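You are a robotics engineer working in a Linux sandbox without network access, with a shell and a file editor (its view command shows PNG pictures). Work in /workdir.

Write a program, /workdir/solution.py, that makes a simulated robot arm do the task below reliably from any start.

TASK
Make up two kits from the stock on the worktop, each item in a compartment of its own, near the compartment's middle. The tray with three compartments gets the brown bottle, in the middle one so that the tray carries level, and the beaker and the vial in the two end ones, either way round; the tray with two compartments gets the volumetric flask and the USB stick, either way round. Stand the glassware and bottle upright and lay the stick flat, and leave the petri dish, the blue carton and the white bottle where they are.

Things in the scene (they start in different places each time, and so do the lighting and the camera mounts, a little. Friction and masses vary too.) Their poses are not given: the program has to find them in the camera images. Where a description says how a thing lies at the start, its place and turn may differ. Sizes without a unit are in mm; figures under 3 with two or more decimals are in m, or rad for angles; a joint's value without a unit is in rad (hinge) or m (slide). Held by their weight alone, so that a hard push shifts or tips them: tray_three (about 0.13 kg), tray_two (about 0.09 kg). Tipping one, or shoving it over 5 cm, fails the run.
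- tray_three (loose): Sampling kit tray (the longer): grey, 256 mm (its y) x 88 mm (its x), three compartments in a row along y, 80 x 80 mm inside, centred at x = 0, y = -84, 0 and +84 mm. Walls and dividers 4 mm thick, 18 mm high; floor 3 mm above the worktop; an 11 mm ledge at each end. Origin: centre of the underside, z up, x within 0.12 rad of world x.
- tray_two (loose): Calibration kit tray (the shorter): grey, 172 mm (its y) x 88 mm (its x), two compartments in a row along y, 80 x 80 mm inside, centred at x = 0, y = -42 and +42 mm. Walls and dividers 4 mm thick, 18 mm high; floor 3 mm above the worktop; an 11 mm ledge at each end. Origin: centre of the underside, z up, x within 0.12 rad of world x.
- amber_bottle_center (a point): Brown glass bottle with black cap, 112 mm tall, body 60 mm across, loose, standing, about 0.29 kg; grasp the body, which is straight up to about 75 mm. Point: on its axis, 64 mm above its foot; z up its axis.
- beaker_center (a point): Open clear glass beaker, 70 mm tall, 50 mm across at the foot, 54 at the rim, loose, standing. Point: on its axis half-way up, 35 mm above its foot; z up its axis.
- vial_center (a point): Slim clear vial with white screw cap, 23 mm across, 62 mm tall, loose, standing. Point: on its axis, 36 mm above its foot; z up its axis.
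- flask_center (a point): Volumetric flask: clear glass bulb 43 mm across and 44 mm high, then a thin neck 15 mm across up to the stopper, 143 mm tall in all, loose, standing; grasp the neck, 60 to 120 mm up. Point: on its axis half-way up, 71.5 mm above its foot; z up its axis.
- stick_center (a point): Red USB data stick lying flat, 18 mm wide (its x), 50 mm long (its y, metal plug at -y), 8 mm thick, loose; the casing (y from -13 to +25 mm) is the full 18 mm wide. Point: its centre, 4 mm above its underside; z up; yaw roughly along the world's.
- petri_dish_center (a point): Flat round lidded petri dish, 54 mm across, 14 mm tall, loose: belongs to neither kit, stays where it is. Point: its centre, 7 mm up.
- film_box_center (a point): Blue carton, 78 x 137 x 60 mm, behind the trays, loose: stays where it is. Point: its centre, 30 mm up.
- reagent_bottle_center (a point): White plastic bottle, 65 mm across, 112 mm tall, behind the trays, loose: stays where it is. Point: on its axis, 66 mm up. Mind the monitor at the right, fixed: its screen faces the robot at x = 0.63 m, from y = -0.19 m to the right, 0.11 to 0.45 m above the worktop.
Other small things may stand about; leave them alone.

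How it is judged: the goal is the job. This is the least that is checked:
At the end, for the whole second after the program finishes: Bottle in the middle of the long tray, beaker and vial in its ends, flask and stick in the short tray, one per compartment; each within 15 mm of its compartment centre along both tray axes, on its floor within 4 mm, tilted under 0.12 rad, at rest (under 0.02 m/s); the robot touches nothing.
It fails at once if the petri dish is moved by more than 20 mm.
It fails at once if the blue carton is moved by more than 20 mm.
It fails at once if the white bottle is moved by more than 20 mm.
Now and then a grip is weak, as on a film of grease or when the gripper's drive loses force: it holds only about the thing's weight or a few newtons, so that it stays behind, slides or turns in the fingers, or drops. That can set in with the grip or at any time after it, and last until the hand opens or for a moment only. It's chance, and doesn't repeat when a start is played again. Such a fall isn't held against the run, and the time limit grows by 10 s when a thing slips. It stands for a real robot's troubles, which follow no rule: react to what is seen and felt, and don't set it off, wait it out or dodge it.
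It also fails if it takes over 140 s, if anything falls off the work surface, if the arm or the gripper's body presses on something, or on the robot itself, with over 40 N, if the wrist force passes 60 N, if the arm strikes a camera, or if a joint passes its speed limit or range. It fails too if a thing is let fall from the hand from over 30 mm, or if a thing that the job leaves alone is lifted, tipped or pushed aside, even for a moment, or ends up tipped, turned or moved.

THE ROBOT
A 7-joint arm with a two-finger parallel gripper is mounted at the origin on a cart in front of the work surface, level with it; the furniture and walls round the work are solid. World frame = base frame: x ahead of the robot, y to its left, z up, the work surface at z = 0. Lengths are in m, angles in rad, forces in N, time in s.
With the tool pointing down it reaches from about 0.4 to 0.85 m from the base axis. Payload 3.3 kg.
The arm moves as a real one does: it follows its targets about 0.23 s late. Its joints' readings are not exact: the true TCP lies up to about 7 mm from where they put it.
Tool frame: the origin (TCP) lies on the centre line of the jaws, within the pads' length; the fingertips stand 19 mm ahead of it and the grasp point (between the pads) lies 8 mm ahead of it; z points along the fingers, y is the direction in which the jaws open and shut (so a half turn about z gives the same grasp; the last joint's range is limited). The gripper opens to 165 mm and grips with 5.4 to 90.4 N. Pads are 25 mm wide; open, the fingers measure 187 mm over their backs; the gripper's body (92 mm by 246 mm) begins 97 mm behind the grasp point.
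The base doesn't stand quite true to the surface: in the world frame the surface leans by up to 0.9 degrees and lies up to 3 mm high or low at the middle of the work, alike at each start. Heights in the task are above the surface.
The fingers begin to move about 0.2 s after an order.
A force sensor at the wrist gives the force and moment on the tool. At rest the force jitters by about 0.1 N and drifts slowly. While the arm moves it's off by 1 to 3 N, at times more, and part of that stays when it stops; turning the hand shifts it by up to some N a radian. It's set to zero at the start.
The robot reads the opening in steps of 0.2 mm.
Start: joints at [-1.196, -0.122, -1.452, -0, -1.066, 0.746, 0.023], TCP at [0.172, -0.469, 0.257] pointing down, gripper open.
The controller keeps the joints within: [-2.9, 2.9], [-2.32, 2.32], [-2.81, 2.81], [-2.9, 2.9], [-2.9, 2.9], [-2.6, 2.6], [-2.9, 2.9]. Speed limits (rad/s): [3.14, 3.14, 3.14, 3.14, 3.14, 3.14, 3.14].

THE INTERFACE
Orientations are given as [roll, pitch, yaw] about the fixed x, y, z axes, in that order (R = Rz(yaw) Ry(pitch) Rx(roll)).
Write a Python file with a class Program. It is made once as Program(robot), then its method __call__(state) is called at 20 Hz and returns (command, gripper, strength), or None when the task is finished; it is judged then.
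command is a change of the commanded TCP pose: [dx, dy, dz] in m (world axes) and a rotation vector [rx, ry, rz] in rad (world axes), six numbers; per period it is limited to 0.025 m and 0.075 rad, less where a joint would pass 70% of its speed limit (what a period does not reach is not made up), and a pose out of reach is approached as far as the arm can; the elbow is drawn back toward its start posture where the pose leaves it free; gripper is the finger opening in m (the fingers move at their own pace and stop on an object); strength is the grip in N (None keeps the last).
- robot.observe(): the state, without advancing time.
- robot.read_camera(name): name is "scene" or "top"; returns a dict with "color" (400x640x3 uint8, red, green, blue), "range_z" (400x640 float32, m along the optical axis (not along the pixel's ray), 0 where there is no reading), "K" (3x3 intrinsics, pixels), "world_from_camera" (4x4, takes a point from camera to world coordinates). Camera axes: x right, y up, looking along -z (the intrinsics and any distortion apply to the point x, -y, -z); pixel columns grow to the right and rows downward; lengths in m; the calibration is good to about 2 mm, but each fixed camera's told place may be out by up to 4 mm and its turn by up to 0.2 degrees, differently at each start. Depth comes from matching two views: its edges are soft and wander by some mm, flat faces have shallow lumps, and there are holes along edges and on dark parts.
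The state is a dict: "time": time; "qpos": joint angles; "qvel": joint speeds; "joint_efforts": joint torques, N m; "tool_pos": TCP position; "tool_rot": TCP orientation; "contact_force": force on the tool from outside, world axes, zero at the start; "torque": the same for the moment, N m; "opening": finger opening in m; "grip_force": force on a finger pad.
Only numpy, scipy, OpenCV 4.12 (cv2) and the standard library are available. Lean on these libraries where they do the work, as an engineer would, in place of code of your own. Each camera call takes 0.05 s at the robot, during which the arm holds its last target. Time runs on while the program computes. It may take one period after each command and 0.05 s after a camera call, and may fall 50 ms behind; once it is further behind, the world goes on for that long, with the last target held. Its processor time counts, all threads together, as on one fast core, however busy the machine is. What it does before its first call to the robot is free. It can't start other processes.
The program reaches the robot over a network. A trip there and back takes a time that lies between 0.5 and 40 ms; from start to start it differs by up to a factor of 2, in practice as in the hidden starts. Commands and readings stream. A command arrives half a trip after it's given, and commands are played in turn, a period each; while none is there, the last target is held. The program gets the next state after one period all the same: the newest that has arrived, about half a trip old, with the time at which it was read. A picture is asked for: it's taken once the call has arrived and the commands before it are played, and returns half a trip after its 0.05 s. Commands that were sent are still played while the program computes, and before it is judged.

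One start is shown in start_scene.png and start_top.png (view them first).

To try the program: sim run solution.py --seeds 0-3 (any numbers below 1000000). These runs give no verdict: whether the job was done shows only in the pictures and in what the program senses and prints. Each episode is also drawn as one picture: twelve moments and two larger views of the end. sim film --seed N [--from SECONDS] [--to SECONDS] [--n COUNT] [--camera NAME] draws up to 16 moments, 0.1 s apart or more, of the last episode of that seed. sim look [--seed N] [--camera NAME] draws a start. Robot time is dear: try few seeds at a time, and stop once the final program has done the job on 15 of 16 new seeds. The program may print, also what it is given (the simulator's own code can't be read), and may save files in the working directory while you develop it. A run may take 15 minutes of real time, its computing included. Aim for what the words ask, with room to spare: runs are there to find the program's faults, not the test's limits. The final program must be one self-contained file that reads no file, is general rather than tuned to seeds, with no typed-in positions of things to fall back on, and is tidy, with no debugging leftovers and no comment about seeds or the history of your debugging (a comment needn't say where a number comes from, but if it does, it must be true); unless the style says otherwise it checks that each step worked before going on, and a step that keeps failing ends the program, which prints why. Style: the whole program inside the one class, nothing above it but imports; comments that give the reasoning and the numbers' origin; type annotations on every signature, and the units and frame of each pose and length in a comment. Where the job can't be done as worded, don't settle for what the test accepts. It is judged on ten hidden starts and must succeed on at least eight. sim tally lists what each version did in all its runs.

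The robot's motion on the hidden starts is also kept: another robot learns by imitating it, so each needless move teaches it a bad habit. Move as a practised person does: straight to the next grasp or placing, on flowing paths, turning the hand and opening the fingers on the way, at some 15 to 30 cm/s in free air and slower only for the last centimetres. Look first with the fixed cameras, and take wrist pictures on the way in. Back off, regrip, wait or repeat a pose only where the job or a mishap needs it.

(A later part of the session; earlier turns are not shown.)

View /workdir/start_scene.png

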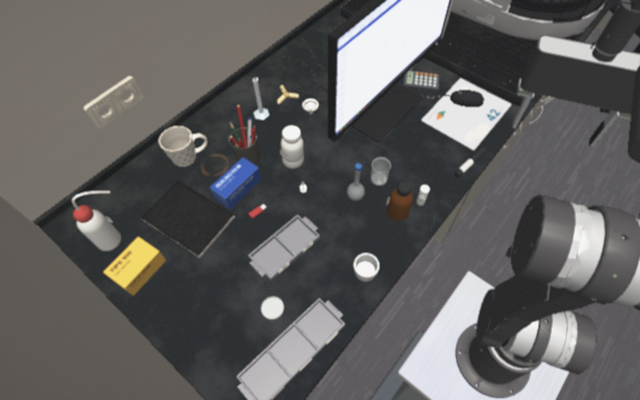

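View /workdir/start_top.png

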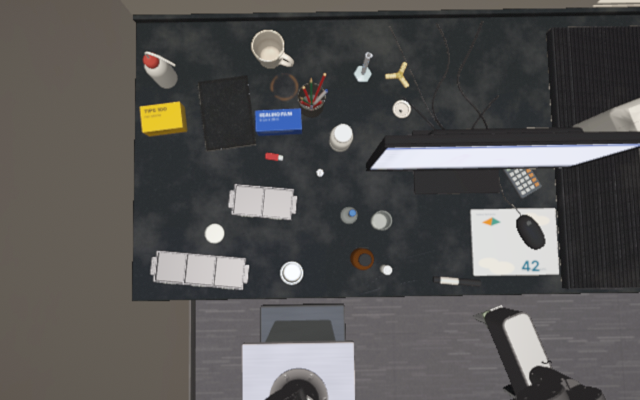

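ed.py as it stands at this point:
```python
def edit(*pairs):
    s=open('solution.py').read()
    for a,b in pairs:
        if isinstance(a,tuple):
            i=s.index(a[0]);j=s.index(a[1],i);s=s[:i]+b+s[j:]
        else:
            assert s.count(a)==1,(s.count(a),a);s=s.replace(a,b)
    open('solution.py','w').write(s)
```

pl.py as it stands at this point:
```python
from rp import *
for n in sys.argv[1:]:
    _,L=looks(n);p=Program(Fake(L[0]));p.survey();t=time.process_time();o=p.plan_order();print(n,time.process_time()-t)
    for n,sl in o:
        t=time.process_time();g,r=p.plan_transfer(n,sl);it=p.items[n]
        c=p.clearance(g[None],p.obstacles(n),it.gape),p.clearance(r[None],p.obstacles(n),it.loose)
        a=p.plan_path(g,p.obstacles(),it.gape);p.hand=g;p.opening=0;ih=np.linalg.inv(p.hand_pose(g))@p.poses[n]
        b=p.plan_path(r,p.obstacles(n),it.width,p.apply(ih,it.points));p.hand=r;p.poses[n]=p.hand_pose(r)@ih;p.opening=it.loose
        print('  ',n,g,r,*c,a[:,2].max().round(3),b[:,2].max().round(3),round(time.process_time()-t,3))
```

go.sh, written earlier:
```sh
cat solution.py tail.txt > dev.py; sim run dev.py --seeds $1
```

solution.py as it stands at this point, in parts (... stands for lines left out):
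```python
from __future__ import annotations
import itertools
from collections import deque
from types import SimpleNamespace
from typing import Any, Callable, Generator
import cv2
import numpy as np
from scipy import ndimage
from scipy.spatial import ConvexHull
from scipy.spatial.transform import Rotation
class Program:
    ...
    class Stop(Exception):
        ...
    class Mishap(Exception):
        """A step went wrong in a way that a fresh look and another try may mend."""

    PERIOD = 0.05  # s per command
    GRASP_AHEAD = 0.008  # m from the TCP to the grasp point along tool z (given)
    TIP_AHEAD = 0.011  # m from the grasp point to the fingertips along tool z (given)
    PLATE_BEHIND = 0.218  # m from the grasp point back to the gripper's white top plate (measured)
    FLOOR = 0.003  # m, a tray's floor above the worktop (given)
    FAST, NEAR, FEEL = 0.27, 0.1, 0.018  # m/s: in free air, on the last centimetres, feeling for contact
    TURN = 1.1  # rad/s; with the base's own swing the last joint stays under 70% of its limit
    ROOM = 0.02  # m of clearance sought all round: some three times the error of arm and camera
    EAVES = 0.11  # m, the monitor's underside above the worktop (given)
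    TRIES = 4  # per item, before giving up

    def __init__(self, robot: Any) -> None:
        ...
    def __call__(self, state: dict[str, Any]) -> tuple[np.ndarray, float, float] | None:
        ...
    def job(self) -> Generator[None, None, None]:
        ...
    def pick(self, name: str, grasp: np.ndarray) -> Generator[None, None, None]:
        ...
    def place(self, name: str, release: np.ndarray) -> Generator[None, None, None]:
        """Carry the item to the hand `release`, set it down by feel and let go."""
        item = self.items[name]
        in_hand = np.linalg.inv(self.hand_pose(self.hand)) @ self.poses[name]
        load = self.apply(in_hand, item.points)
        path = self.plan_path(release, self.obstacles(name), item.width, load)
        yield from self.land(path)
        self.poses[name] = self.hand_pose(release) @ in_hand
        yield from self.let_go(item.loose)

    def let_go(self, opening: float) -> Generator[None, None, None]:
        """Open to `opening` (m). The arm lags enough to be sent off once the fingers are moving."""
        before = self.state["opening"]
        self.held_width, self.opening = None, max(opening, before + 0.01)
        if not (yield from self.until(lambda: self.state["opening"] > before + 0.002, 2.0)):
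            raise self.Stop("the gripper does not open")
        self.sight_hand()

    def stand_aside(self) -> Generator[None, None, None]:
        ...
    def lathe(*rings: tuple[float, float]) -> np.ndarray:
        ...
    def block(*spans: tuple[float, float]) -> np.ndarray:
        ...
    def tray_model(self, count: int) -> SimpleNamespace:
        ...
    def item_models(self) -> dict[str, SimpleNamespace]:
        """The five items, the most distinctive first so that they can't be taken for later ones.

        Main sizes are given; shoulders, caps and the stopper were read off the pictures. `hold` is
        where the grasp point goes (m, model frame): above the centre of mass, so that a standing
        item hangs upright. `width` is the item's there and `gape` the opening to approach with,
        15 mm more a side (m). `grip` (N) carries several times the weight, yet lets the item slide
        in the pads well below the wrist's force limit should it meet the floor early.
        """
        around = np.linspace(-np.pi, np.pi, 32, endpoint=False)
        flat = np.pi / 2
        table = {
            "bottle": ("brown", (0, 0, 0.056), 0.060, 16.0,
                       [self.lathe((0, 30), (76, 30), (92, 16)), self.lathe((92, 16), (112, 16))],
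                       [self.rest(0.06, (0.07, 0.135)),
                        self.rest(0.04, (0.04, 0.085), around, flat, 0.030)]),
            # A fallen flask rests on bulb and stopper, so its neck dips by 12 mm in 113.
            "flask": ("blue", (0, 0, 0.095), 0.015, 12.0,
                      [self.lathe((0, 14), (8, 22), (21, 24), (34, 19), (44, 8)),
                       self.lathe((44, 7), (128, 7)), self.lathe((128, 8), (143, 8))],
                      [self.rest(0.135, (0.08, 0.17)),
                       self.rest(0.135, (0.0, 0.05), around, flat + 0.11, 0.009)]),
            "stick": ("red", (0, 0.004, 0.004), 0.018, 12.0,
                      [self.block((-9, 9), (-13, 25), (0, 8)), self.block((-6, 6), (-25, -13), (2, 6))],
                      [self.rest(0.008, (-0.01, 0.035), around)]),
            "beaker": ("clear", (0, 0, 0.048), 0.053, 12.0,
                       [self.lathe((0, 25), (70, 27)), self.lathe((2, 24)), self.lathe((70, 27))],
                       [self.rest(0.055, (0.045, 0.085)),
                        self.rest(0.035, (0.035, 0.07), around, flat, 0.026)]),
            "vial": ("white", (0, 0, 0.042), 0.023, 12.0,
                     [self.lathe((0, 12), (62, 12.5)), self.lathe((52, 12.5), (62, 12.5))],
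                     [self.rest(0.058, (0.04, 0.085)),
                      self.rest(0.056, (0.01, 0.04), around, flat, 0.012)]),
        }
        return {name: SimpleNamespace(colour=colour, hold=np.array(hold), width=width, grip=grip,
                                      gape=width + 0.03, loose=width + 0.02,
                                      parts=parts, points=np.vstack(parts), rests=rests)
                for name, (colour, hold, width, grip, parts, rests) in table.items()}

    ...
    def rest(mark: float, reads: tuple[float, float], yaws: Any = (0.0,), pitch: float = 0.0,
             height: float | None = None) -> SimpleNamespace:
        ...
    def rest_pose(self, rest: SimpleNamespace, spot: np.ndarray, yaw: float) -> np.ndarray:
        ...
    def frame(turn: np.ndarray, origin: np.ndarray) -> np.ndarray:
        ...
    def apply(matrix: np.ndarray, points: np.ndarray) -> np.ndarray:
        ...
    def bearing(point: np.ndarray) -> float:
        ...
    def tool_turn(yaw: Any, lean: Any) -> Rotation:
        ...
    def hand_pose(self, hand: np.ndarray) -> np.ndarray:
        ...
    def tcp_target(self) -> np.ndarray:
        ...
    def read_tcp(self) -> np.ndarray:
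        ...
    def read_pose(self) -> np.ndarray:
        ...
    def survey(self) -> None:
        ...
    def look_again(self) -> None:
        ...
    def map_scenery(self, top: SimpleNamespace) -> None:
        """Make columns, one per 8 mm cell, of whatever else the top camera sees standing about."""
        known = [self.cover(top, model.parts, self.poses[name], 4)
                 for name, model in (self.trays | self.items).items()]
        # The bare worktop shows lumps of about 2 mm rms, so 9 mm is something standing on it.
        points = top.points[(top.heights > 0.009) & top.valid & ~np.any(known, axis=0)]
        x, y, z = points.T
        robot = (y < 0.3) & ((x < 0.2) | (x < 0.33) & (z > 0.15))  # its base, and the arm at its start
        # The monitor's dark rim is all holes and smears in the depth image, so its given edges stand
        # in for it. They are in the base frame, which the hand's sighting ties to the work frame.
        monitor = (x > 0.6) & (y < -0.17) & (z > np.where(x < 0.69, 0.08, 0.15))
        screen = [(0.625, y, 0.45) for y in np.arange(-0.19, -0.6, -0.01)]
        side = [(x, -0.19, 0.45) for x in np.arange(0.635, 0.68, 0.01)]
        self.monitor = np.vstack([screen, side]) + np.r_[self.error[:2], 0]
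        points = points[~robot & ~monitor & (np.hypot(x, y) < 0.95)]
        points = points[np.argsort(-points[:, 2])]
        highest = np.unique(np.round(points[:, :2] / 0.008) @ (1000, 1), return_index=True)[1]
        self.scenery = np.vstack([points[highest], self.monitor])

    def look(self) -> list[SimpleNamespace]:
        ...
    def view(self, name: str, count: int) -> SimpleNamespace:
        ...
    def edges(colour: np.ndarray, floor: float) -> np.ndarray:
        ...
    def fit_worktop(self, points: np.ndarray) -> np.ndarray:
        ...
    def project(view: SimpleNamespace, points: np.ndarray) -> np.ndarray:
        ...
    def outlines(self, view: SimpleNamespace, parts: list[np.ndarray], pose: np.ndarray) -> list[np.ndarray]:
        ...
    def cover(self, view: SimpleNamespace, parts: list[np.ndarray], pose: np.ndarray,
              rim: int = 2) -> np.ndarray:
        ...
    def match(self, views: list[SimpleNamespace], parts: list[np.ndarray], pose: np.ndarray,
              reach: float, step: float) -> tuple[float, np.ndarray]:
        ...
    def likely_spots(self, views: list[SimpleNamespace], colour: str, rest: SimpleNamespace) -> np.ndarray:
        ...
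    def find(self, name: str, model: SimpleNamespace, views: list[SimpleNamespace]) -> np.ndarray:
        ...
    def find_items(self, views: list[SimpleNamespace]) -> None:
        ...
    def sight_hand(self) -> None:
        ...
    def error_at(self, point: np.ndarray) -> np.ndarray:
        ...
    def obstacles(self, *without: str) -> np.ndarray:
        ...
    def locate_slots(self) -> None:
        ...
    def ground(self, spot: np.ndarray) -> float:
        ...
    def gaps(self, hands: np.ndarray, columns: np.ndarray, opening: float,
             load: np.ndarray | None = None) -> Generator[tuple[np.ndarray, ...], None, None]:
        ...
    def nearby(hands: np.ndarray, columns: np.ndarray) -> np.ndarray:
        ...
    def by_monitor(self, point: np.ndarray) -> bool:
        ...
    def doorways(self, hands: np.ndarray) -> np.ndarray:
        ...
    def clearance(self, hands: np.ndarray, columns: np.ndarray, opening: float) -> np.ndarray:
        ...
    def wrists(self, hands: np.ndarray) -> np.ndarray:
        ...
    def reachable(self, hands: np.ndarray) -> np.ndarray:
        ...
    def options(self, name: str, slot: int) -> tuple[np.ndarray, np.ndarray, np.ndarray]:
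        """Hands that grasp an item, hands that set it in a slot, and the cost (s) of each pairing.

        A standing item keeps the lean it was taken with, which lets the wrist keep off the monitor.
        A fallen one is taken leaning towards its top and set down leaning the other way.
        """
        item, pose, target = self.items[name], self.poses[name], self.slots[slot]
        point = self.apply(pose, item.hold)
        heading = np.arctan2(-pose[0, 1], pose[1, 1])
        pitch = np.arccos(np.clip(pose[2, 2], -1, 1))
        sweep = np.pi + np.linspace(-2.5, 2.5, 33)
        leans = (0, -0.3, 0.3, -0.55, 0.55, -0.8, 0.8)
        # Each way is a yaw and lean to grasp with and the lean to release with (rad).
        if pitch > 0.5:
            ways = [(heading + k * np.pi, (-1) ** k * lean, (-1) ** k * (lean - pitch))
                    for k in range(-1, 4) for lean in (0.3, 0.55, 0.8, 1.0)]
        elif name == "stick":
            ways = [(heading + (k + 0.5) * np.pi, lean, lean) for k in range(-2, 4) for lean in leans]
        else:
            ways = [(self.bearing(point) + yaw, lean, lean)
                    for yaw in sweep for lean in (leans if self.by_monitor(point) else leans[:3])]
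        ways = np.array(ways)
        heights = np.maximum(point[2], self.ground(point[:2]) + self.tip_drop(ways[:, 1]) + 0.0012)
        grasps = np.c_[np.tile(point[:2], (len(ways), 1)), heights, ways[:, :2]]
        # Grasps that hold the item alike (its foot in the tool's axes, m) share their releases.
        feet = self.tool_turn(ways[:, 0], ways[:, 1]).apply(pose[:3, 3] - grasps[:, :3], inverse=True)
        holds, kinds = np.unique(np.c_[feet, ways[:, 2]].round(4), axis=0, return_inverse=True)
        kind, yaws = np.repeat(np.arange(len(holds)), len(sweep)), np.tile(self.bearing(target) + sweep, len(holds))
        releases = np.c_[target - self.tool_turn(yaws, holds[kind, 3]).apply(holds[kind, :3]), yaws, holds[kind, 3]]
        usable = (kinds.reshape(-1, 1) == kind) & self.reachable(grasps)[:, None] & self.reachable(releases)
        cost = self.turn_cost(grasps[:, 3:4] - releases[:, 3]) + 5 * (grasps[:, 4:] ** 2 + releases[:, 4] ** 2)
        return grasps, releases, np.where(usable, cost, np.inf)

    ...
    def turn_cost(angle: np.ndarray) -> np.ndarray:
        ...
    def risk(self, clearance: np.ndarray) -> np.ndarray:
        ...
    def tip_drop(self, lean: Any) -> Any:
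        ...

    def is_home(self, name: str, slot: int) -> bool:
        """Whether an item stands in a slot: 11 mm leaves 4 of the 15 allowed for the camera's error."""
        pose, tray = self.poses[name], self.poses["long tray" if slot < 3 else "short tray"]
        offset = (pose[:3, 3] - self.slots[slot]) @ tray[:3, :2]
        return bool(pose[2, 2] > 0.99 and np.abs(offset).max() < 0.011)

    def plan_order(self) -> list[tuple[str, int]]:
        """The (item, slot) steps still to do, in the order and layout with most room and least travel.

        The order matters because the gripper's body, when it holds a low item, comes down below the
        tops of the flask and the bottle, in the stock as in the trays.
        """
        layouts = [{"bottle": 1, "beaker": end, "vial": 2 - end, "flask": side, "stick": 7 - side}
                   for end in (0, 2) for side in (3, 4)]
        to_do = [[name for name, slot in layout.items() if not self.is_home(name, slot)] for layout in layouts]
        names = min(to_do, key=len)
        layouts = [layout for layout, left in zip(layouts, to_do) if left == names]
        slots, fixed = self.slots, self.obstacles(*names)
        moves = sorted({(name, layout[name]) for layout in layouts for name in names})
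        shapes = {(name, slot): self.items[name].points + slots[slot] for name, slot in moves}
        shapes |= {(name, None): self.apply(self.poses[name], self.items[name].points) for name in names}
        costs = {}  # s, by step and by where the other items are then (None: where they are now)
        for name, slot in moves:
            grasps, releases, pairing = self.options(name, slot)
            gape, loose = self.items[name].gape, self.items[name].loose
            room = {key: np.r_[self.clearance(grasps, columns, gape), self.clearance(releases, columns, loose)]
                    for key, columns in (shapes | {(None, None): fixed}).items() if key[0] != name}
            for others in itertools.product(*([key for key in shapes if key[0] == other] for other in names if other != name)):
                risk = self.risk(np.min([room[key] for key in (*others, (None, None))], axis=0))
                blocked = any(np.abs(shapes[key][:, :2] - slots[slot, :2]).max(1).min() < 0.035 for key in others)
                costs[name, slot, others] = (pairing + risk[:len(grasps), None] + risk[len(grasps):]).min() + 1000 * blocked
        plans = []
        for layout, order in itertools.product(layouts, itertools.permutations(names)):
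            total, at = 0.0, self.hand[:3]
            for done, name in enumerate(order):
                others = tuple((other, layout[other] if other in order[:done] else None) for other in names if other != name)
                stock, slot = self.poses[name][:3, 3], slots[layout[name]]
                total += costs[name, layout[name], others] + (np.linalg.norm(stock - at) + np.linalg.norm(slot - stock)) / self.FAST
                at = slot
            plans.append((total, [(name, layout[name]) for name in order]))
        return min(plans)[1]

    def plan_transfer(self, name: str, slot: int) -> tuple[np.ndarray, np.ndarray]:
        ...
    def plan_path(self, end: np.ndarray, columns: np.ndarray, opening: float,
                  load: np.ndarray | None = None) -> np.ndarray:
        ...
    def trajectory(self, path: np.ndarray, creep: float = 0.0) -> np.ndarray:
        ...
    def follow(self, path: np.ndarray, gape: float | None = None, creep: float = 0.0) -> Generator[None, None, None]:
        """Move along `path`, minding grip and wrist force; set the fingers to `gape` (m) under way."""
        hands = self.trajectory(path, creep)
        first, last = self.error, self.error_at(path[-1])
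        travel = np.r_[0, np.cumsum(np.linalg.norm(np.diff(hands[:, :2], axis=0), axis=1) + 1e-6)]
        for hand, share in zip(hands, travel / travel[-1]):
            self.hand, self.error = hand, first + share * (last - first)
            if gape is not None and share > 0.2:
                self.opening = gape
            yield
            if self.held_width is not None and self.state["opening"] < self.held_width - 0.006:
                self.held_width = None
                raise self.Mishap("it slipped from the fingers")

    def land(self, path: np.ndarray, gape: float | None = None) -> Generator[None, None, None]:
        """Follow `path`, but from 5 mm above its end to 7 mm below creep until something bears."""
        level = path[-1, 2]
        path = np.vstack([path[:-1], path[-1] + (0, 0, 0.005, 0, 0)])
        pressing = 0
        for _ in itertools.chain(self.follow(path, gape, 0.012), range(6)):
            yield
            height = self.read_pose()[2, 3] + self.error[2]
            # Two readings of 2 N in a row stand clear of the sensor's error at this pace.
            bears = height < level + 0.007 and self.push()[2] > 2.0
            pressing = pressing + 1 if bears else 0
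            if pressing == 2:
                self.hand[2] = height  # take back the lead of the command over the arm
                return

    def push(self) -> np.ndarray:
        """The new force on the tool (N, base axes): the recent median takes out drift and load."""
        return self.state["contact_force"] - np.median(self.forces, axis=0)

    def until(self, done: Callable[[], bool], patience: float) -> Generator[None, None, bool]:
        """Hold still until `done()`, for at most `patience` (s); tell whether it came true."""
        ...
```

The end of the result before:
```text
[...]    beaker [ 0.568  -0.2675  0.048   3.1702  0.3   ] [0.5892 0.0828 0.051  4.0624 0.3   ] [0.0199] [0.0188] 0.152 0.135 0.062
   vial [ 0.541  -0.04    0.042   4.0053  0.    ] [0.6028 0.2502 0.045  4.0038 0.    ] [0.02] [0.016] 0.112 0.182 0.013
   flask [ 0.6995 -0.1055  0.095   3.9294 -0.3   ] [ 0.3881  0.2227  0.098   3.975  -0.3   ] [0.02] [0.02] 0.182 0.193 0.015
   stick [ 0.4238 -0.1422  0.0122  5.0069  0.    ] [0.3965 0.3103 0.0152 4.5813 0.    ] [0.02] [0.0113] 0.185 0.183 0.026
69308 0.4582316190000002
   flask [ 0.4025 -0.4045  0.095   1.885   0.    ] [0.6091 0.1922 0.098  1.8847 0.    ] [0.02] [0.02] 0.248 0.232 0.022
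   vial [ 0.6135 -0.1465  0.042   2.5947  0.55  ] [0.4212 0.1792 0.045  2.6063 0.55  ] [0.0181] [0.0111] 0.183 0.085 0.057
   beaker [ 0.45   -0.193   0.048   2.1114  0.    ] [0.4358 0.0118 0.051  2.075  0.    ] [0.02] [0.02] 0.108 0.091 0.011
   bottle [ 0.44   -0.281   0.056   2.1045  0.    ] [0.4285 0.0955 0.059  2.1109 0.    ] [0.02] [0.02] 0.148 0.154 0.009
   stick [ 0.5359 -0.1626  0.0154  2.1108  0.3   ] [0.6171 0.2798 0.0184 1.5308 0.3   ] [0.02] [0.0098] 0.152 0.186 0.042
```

```bash
cd /workdir; python3 - <<'E'
from ed import edit
edit(("(0.625, y, 0.45)","(0.63, y, 0.45)"),("np.arange(0.635, 0.68, 0.01)]","(0.64, 0.65, 0.66)]  # it measures some 25 mm thick"),
(("        load = self.apply(in_hand, item.points)","    def let_go"),'''        sag = 0.0  # m by which the item may hang lower than it was taken
        while True:
            load = self.apply(in_hand, np.vstack([item.points, item.points - (0, 0, sag)]))
            try:
                yield from self.land(self.plan_path(release, self.obstacles(name), item.width, load), sag=sag)
                break
            except self.Mishap:
                self.poses[name][:2, 3] = self.read_pose()[:2, 3]
                # The fingers either shut on nothing or catch it higher up, as the bottle by its cap.
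                if (yield from self.until(lambda: self.state["opening"] < 0.006, 0.4)):
                    self.held_width = None
                    raise
                self.held_width, sag = self.state["opening"], item.points[:, 2].max() - item.hold[2]
        self.poses[name] = self.hand_pose(release) @ in_hand
        yield from self.let_go(item.loose)

'''),
(("            if self.held_width is not None and","    def push"),'''            if self.held_width is not None and self.state["opening"] < self.held_width - 0.006:
                raise self.Mishap("it slipped from the fingers")
            if self.held_width is None and np.linalg.norm(self.push()) > 25:
                raise self.Stop("the hand ran into something unseen")

    def land(self, path: np.ndarray, gape: float | None = None, sag: float = 0.0) -> Generator[None, None, None]:
        """Follow `path`, but from 4 mm plus `sag` (m) above its end creep down until something bears.

        Heights are good to about 3 mm, so 7 mm below the end the load is down even if nothing was
        felt, as when it slides in a weak grip.
        """
        level = path[-1, 2] + sag + 0.004
        path[len(path) // 2:, 2] = np.maximum(path[len(path) // 2:, 2], level)
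        pressing = 0
        for _ in itertools.chain(self.follow(path, gape, sag + 0.011), range(5)):  # 5 periods of lag
            yield
            x, y, z = self.read_pose()[:3, 3] + self.error
            there = z < level + 0.003 and np.hypot(x - path[-1, 0], y - path[-1, 1]) < 0.01
            # Two readings of 2 N in a row stand clear of the sensor's error at this pace.
            pressing = pressing + 1 if there and self.push()[2] > 2.0 else 0
            if pressing == 2:
                self.hand[2] = z  # take back the lead of the command over the arm
                return

'''))
E
sh go.sh 27; sh go.sh 23-24; sh go.sh 17
```

```text
seed 27: ran (42.58 s, 1.67 s of it while the program computed)
  peaks (forces smoothed over 0.04 s; joint_speed as a share of its limit): {'wrist_N': 17.32, 'joint_speed': 0.51}
  printed:
    4.3 pick flask [ 0.406 -0.312  0.095  1.862  0.   ] off [-0.1 -0.7  0.3] w 14.7 F 12.0
    8.3  put flask [0.479 0.203 0.098 1.824 0.   ] off [ 1.4 -1.6  1.3] Fz 16.8
    11.3 pick vial [ 0.561 -0.077  0.042  1.755  0.   ] off [-0.  -0.3  0.8] w 22.7 F 12.0
    14.4  put vial [0.623 0.339 0.045 1.765 0.   ] off [ 1.7 -2.2  4.1] Fz 17.0
    19.1 pick beaker [ 0.667 -0.174  0.048  4.761 -0.55 ] off [ 0.3 -0.3  0.5] w 52.1 F 12.0
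    22.3  put beaker [ 0.617  0.172  0.051  4.35  -0.55 ] off [ 0.3 -1.5  0.6] Fz 11.8
    25.6 pick stick [ 0.509 -0.097  0.012  5.179  0.   ] off [-0.9  0.9 -0.9] w 17.9 F 12.0
    29.5  put stick [0.485 0.291 0.015 4.614 0.   ] off [-3.4  0.7  0.3] Fz 17.2
    33.6 pick bottle [ 0.44  -0.235  0.056  4.683  0.   ] off [ 1.1 -0.5  0.5] w 59.1 F 16.0
    37.5  put bottle [0.62  0.255 0.059 4.626 0.   ] off [ 0.9 -0.1  0.2] Fz 10.0
    Both kits are complete after 40.9 s.
    sight [ 0.8 -2.7 -4.1] [ 2.2 -2.7 -3.7] [ 1.5 -4.8 -3.7] [ 0.8 -3.4 -4.6] [ 3.6 -4.1 -6.3] [ 0.1 -0.6 -3.8] [ 3.6 -0.6 -5.9] [ 0.1  0.8 -4.4] [ 0.8 -1.3 -4.5] [ 2.9  0.8 -5.4] [ 2.9 -0.6 -5.2]
    bottle 1 [ 0. -1.]; flask 3 [-1.6 -5.1]; stick 4 [-0.9 -2.9]; beaker 0 [-1.9 -3.6]; vial 2 [ 2.4 -0.4]; file 52754
seed 27 drawn, picture: /workdir/pics/film_13_27.png
1 run
seed 23: ran (43.38 s, 1.57 s of it while the program computed)
  peaks (forces smoothed over 0.04 s; joint_speed as a share of its limit): {'wrist_N': 20.74, 'joint_speed': 0.26}
  printed:
    4.4 pick bottle [ 0.424 -0.405  0.056  1.91   0.   ] off [ 0.3 -0.4  0.4] w 58.4 F 16.0
    8.9  put bottle [0.349 0.303 0.059 1.982 0.   ] off [ 1.  -0.3 -1.5] Fz 15.6
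    13.2 pick stick [ 0.445 -0.187  0.012  1.669  0.   ] off [ 0.7  1.  -2.3] w 17.9 F 12.3
    16.6  put stick [0.515 0.224 0.015 1.515 0.   ] off [-1.7  0.3 -1.7] Fz 17.1
    19.5 pick flask [ 0.666 -0.025  0.095  1.542  0.   ] off [0.2 0.  0.1] w 14.7 F 12.0
    22.6  put flask [0.521 0.304 0.098 1.482 0.   ] off [ 1.5 -0.8 -1.2] Fz 15.8
    26.6 pick vial [ 0.522 -0.264  0.042  0.328  0.   ] off [ 0.2 -0.   0.1] w 22.7 F 12.0
    30.3  put vial [0.341 0.219 0.045 1.214 0.   ] off [ 1.2 -0.7 -1.3] Fz 20.7
    33.9 pick beaker [ 0.412 -0.275  0.048  1.303  0.   ] off [ 0.3 -0.  -0. ] w 52.1 F 12.0
    38.4  put beaker [0.357 0.387 0.051 1.466 0.   ] off [ 0.7  0.4 -0.4] Fz 16.3
    Both kits are complete after 41.8 s.
    sight [-3.4 -5.5 -5.1] [-1.3 -6.2 -6.2] [ 4.3 -5.5 -5.7] [-2.  -6.9 -6.1] [ 2.2 -8.3 -5.5] [ 0.1 -9.  -5.2] [ 4.3 -7.6 -5. ] [-4.1 -5.5 -5.5] [ 2.9 -6.9 -5. ] [-3.4 -6.9 -5.1] [ 3.6 -6.9 -4.6]
    bottle 1 [ 5.  -0.5]; flask 4 [-3.6 -3.9]; stick 3 [-2.9 -5.6]; beaker 2 [ 0.1 -2.1]; vial 0 [-3.1  5.1]; file 74697
seed 24: ran (40.03 s, 1.49 s of it while the program computed)
  peaks (forces smoothed over 0.04 s; joint_speed as a share of its limit): {'wrist_N': 19.12, 'joint_speed': 0.27}
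  printed:
    4.5 pick stick [ 0.294 -0.313  0.012  1.571  0.   ] off [-0.7  0.4 -2.4] w 17.9 F 12.0
    8.3  put stick [0.347 0.208 0.015 1.486 0.   ] off [-2.7 -0.2 -2. ] Fz 18.0
    11.9 pick vial [ 0.488 -0.291  0.042  0.886  0.   ] off [0.6 0.4 0.4] w 22.7 F 12.0
    15.7  put vial [0.536 0.16  0.045 0.933 0.   ] off [ 1.1 -1.  -1.4] Fz 15.3
    18.7 pick bottle [ 0.52  -0.152  0.056  0.357  0.   ] off [ 0.1 -0.3  0.6] w 58.8 F 16.0
    22.2  put bottle [0.536 0.244 0.059 1.07  0.   ] off [ 1.2 -0.   0.1] Fz 12.7
    25.0 pick flask [0.694 0.057 0.095 1.192 0.   ] off [ 0.1 -0.2  0.1] w 14.7 F 12.0
    28.7  put flask [0.355 0.288 0.098 1.323 0.   ] off [ 1.1  0.1 -3.5] Fz 12.4
    31.6 pick beaker [0.469 0.026 0.048 1.322 0.   ] off [ 0.1 -0.1  0.5] w 51.5 F 12.0
    34.9  put beaker [0.536 0.328 0.051 1.348 0.   ] off [0.8 0.1 0.6] Fz 13.4
    Both kits are complete after 38.3 s.
    sight [-1.3  0.8 -5.3] [-2.   0.8 -4.3] [-1.3 -1.3 -5.2] [-4.8  1.5 -5.4] [-2.   0.1 -4.5] [-1.3 -2.  -4.1] [ 0.8 -2.  -5. ] [-1.3 -0.6 -5.1] [-0.6 -2.7 -4.8]
    bottle 1 [-0.5  1.5]; flask 4 [-3.9 -2.8]; stick 3 [-0.1 -3.7]; beaker 2 [-2. -2.]; vial 0 [-0.5  1. ]; file 59478
seed 23 drawn, picture: /workdir/pics/film_15_23.png
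seed 24 drawn, picture: /workdir/pics/film_15_24.png
2 run
seed 17: ran (22.87 s, 1.29 s of it while the program computed)
  peaks (forces smoothed over 0.04 s; joint_speed as a share of its limit): {'wrist_N': 19.36, 'joint_speed': 0.25}
  printed:
    4.4 pick bottle [ 0.414 -0.312  0.056  2.496  0.   ] off [-0.1 -0.6  0.9] w 58.8 F 16.0
    8.5  put bottle [0.332 0.286 0.059 2.447 0.   ] off [ 2.  -0.7  2.4] Fz 19.6
    12.2 pick flask [ 0.446 -0.166  0.095  2.473  0.   ] off [-0.  -0.4  0.4] w 14.7 F 12.0
    14.8  put flask [0.489 0.086 0.098 2.533 0.   ] off [ 1.6 -2.   1. ] Fz 19.0
    17.9 pick beaker [ 0.583 -0.167  0.048  2.706  0.3  ] off [-0.  -0.5  1. ] w 51.9 F 12.0
    21.5  put beaker [0.329 0.203 0.051 4.005 0.3  ] off [ 0.8 -0.2 -0.5] Fz 11.0
    Stopped: there is no room for the hand to move the stick
    sight [-5.5 -2.7 -7.1] [-3.4 -0.6 -8.1] [-1.3 -2.  -6.4] [-2.  -0.6 -6.7] [-2.  -2.7 -7.8] [-2.7 -1.3 -8.1] [-2.   2.2 -7.8]
    bottle 1 [ 0. -0.]; flask 3 [0. 0.]; stick 3 [  58. -357.]; beaker 0 [-0.1 -0.1]; vial 3 [  -5.  -384.5]; file 27495
seed 17 drawn, picture: /workdir/pics/film_16_17.png
1 run
```

```bash
cd /workdir; python3 - <<'E'
from ed import edit
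edit(("0.27, 0.1, 0.018","0.27, 0.09, 0.012"),
("    def plan_order(",'''    def choose_stick_grip(self, columns: np.ndarray) -> None:
        """Grip the stick across its casing, unless the gripper's long body has no room that way.

        That happens just before the screen. The stick is then taken by its ends, 50 mm apart; the
        fingers fit the compartment only along its diagonal, and can open by just 5 mm there.
        """
        stick, grips = self.items["stick"], []
        for grip in (dict(hold=np.r_[0, 0.004, 0.004], width=0.018, gape=0.048, loose=0.038, endwise=False),
                     dict(hold=np.r_[0, 0, 0.004], width=0.050, gape=0.074, loose=0.055, endwise=True)):
            vars(stick).update(grip)
            grasps = self.options("stick", 3)[0]
            modest = self.reachable(grasps) & (np.abs(grasps[:, 4]) < 0.6)
            room = self.clearance(grasps, columns, stick.gape)[modest].max(initial=-1)
            grips.append((min(room, 0.4 * self.ROOM), grip))
        vars(stick).update(max(grips, key=lambda entry: entry[0])[1])

    def plan_order('''),
("        moves = sorted(","        self.choose_stick_grip(self.obstacles(\"stick\", *names))\n        moves = sorted("),
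("loose=width + 0.02,\n","loose=width + 0.02, endwise=False,\n"),
("            ways = [(heading + (k + 0.5) * np.pi, lean, lean) for k in range(-2, 4) for lean in leans]",
"            heading += 0 if item.endwise else np.pi / 2\n            ways = [(heading + k * np.pi, lean, lean) for k in range(-2, 4) for lean in leans]"),
("        sweep = np.pi + np.linspace(-2.5, 2.5, 33)\n","""        tray = self.poses["long tray" if slot < 3 else "short tray"]
        sweep = self.bearing(tray[:, 0]) + np.pi / 20 * np.arange(43)  # includes its axes and diagonals
"""),
("[(self.bearing(point) + yaw, lean, lean)\n                    for yaw","[(yaw, lean, lean) for yaw"),
("np.tile(self.bearing(target) + sweep,","np.tile(sweep,"),
("        sag = 0.0  # m by which the item may hang lower than it was taken\n",
"""        # Contact may come early by this much (m): if fingers that only just fit meet the tray's wall,
        # 15 mm above its floor, or if the item has slid down in them.
        sag = 0.015 if item.endwise else 0.0
"""),
("""            # Two readings of 2 N in a row stand clear of the sensor's error at this pace.
            pressing = pressing + 1 if there and self.push()[2] > 2.0 else 0
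            if pressing == 2:""","""            # One reading of 4 N, or two of 2 N in a row, stand clear of the sensor's error at this pace.
            pressing = pressing + self.push()[2] if there and self.push()[2] > 2.0 else 0.0
            if pressing > 4.0:"""),("        pressing = 0\n","        pressing = 0.0\n"),
("from 4 mm plus","from 5 mm plus"),("sag + 0.004","sag + 0.005"),("so 7 mm below","so 6 mm below"),
)
E
python3 pl.py 27495 52754 && sh go.sh 17 && sh go.sh 5-7
```

```text
27495 0.42808971000000007
   bottle [ 0.414 -0.312  0.056  2.482  0.   ] [0.332  0.2865 0.059  2.482  0.    ] [0.02] [0.02] 0.25 0.224 0.011
   flask [ 0.4465 -0.166   0.095   2.5383  0.    ] [0.487  0.1695 0.098  2.5383 0.    ] [0.02] [0.02] 0.179 0.138 0.01
   stick [ 0.547  -0.2715  0.0122  0.1963  0.    ] [0.489  0.0855 0.0152 0.9675 0.    ] [0.02] [0.0061] 0.182 0.107 0.028
   beaker [ 0.583  -0.167   0.048   2.6391  0.3   ] [0.3294 0.2025 0.051  4.0528 0.3   ] [0.0182] [0.0188] 0.066 0.091 0.057
   vial [ 0.484  -0.299   0.042   3.5816  0.    ] [0.3346 0.3705 0.045  4.5241 0.    ] [0.02] [0.016] 0.112 0.182 0.012
52754 0.5035711600000004
   flask [ 0.4065 -0.312   0.095   1.8162  0.    ] [0.4786 0.2031 0.098  1.8162 0.    ] [0.02] [0.02] 0.251 0.232 0.011
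   vial [ 0.5615 -0.077   0.042   1.8475  0.    ] [0.6231 0.3394 0.045  1.8475 0.    ] [0.02] [0.016] 0.182 0.085 0.013
   beaker [ 0.667 -0.174  0.048  4.832 -0.55 ] [ 0.6168  0.1715  0.051   4.3607 -0.55  ] [0.0099] [0.0171] 0.102 0.091 0.07
   stick [ 0.5087 -0.0969  0.0122  5.1787  0.    ] [0.4847 0.2909 0.0152 4.6436 0.    ] [0.02] [0.012] 0.117 0.183 0.044
   bottle [ 0.4405 -0.235   0.056   4.5178  0.    ] [0.62   0.2555 0.059  4.5178 0.    ] [0.02] [0.02] 0.182 0.154 0.013
seed 17: ran (47.22 s, 1.68 s of it while the program computed)
  peaks (forces smoothed over 0.04 s; joint_speed as a share of its limit): {'wrist_N': 11.96, 'joint_speed': 0.47}
  printed:
    4.5 pick bottle [ 0.414 -0.312  0.056  2.482  0.   ] off [-0.1 -0.5  0.8] w 58.8 F 16.0
    8.8  put bottle [0.332 0.286 0.059 2.482 0.   ] off [ 0.4 -0.3  0.5] Fz 4.0
    12.6 pick flask [ 0.446 -0.166  0.095  2.538  0.   ] off [-0.  -0.4  0.8] w 14.7 F 12.0
    16.4  put flask [0.487 0.169 0.098 2.538 0.   ] off [ 0.1 -0.3 -5.4] Fz 1.6
    21.7 pick stick [ 0.547 -0.272  0.012  0.196  0.   ] off [-0.1 -1.1  0.9] w 49.8 F 12.2
    26.4  put stick [0.489 0.086 0.015 0.967 0.   ] off [ 1.3 -0.1  0.1] Fz 9.6
    29.9 pick beaker [ 0.583 -0.167  0.048  2.639  0.3  ] off [ 0.2 -0.6  0.8] w 52.1 F 12.0
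    33.8  put beaker [0.329 0.203 0.051 4.053 0.3  ] off [ 0.9 -0.4 -0.2] Fz 7.6
    37.5 pick vial [ 0.484 -0.299  0.042  3.582  0.   ] off [ 0.5 -0.1  0.6] w 22.7 F 12.0
    41.9  put vial [0.335 0.37  0.045 4.524 0.   ] off [ 1.1 -0.5  6.2] Fz 12.3
    Both kits are complete after 45.5 s.
    sight [-5.5 -2.7 -7.1] [-3.4 -1.3 -7.1] [-0.6 -1.3 -7.1] [-2.7 -1.3 -6.7] [-1.3 -2.  -7.3] [-6.9 -2.  -8.5] [-2.7 -3.4 -8.7] [-2.7 -2.  -8.1] [-2.   2.2 -8.3] [-3.4  0.1 -6.4] [-0.6  0.8 -7.2]
    bottle 1 [2.5 0. ]; flask 4 [-1.  -2.5]; stick 3 [3. 5.]; beaker 0 [-0.9 -0. ]; vial 2 [-1.1  2.5]; file 27495
seed 17 drawn, picture: /workdir/pics/film_17_17.png
1 run
seed 5: ran (43.42 s, 1.58 s of it while the program computed)
  peaks (forces smoothed over 0.04 s; joint_speed as a share of its limit): {'wrist_N': 9.13, 'joint_speed': 0.48}
  printed:
    4.6 pick beaker [ 0.505 -0.32   0.048  2.915  0.   ] off [-0.  -0.4  0.2] w 52.3 F 12.0
    8.4  put beaker [0.451 0.059 0.051 2.915 0.   ] off [ 0.7 -1.   0.8] Fz 7.7
    11.6 pick bottle [ 0.424 -0.27   0.056  1.972  0.   ] off [1.1 0.4 0.3] w 59.0 F 16.0
    15.8  put bottle [0.444 0.142 0.059 1.972 0.   ] off [ 1.2  0.  -0.3] Fz 8.2
    19.1 pick vial [ 0.528 -0.168  0.042  3.072  0.   ] off [ 0.  -0.3  0.5] w 22.7 F 12.0
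    23.0  put vial [0.437 0.226 0.045 3.072 0.   ] off [ 0.6 -0.1 -0.4] Fz 7.6
    26.6 pick flask [ 0.466 -0.182  0.095  3.085  0.   ] off [ 0.  -0.1  0.3] w 14.7 F 12.0
    30.0  put flask [0.603 0.209 0.098 3.085 0.   ] off [ 0.8 -0.3  0. ] Fz 7.9
    33.9 pick stick [ 0.582 -0.021  0.012  1.644  0.   ] off [-0.1 -0.2 -2.5] w 17.9 F 12.2
    37.8  put stick [0.608 0.297 0.015 1.515 0.   ] off [-1.6  0.4 -2.1] Fz 9.0
    Both kits are complete after 41.7 s.
    sight [-1.3  0.1 -2.4] [ 0.1  0.1 -0.8] [ 2.2 -4.1 -1.5] [ 0.1 -2.  -1.6] [ 0.1 -5.5 -2.1] [ 1.5  0.1 -0.1] [ 2.9 -4.1 -0.7] [ 2.2  0.8 -2.1] [ 2.9 -4.8 -1.8] [-2.  -4.8 -1.4] [ 0.1 -7.6 -0.8]
    bottle 1 [-2.5 -1. ]; flask 3 [-0.1 -4.1]; stick 4 [-1.4 -0.9]; beaker 0 [ 1.2 -7.8]; vial 2 [4.3 0.3]; file 84118
seed 6: ran (50.11 s, 2.11 s of it while the program computed)
  peaks (forces smoothed over 0.04 s; joint_speed as a share of its limit): {'wrist_N': 11.91, 'joint_speed': 0.28}
  printed:
    4.5 pick beaker [ 0.428 -0.308  0.048  2.896  0.   ] off [ 0.  -0.3  0.1] w 52.1 F 12.0
    8.6  put beaker [0.625 0.19  0.051 2.896 0.   ] off [ 0.7 -0.5  1.3] Fz 8.7
    11.9 pick stick [0.457 0.03  0.012 2.626 0.   ] off [ 0.1  0.9 -2. ] w 17.9 F 12.0
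    14.8  put stick [0.458 0.251 0.015 3.123 0.   ] off [ 0.3 -0.6 -1.3] Fz 8.7
    18.2 pick bottle [ 0.44  -0.158  0.056  2.739  0.   ] off [0.3 0.2 0.2] w 59.0 F 16.0
    21.4  put bottle [0.631 0.106 0.059 2.425 0.   ] off [ 1.  -0.3 -0.3] Fz 7.3
    24.4 pick vial [ 0.572 -0.117  0.042  2.425  0.   ] off [ 0.1 -0.2  0.4] w 22.7 F 12.0
    27.2  put vial [0.637 0.023 0.045 2.425 0.   ] off [ 0.6 -0.9  0.5] Fz 7.8
    30.4 pick flask [ 0.522 -0.307  0.095  2.966  0.   ] off [0.7 1.  0.3] w 14.7 F 12.0
    34.7  put flask [0.464 0.334 0.098 2.337 0.   ] off [1.4 0.1 1.5] Fz 10.0
    42.6 pick flask [0.464 0.328 0.098 1.238 0.   ] off [ 0.2 -0.3 -0. ] w 14.7 F 12.0
    44.6  put flask [0.464 0.34  0.098 1.238 0.   ] off [ 1.   0.6 -1.1] Fz 7.4
    Both kits are complete after 48.4 s.
    sight [-1.3 -4.1 -4.7] [ 0.1 -1.3 -4.1] [ 0.8 -3.4 -5.7] [-0.6 -4.1 -4.6] [ 1.5 -4.1 -3.4] [ 0.8 -2.7 -5.4] [-0.6 -4.8 -5.2] [-0.6 -4.8 -3. ] [ 0.1 -4.8 -4.2] [ 0.1 -1.3 -2.8] [ 0.8 -5.5 -4.6] [-0.6 -6.2 -5.4] [-0.6 -5.5 -6.3]
    bottle 1 [-1.  -3.5]; flask 4 [-0.3  0.5]; stick 3 [-0.2 -3.5]; beaker 2 [ 0.3 -6.8]; vial 0 [-0.8 -2.2]; file 6466
seed 7: ran (42.84 s, 1.46 s of it while the program computed)
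  peaks (forces smoothed over 0.04 s; joint_speed as a share of its limit): {'wrist_N': 17.61, 'joint_speed': 0.22}
  printed:
    4.4 pick bottle [ 0.402 -0.304  0.056  1.98   0.   ] off [ 0.5 -0.7  0.4] w 59.3 F 16.0
    8.6  put bottle [0.544 0.3   0.059 1.98  0.   ] off [ 1.8 -1.5  7.3] Fz 17.2
    11.5 pick beaker [0.498 0.04  0.048 1.665 0.   ] off [ 0.4 -0.1  0.2] w 52.1 F 12.0
    14.1  put beaker [0.539 0.217 0.051 1.665 0.   ] off [ 1.1 -0.2  0.3] Fz 8.5
    18.8 pick stick [ 0.496 -0.291  0.012  1.546  0.   ] off [ 0.6  0.3 -3.5] w 17.9 F 12.0
    23.2  put stick [0.38  0.234 0.015 1.652 0.   ] off [-2.7  0.1 -2. ] Fz 14.8
    26.3 pick flask [ 0.459 -0.057  0.095  1.652  0.   ] off [ 0.  -0.3  0.6] w 14.7 F 12.0
    29.0  put flask [0.387 0.147 0.098 1.652 0.   ] off [ 1.3 -0.5  0.3] Fz 7.7
    32.3 pick vial [ 0.389 -0.237  0.042  1.665  0.   ] off [ 0.1 -0.3  0.2] w 22.7 F 12.0
    37.7  put vial [0.549 0.384 0.045 1.665 0.   ] off [ 0.1 -0.  -5.7] Fz 1.4
    Both kits are complete after 41.2 s.
    sight [-1.3 -2.7 -2. ] [-1.3 -3.4 -1.8] [-0.6 -6.9 -1.4] [-2.7 -5.5 -1.3] [-1.3 -6.9 -0.3] [-4.8 -3.4 -0.9] [-2.  -6.9 -1.8] [-0.6 -4.8 -1.7] [-2.7 -6.9 -1.6] [-1.3 -3.4 -0.3] [-2.  -8.3 -1. ]
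    bottle 1 [ 0.  -5.5]; flask 3 [-4.4 -3.6]; stick 4 [ 0.9 -0.4]; beaker 0 [-2.3 -4.7]; vial 2 [-1.2  2.7]; file 63789
seed 5 drawn, picture: /workdir/pics/film_20_5.png
seed 6 drawn, picture: /workdir/pics/film_20_6.png
seed 7 drawn, picture: /workdir/pics/film_20_7.png
3 run
```

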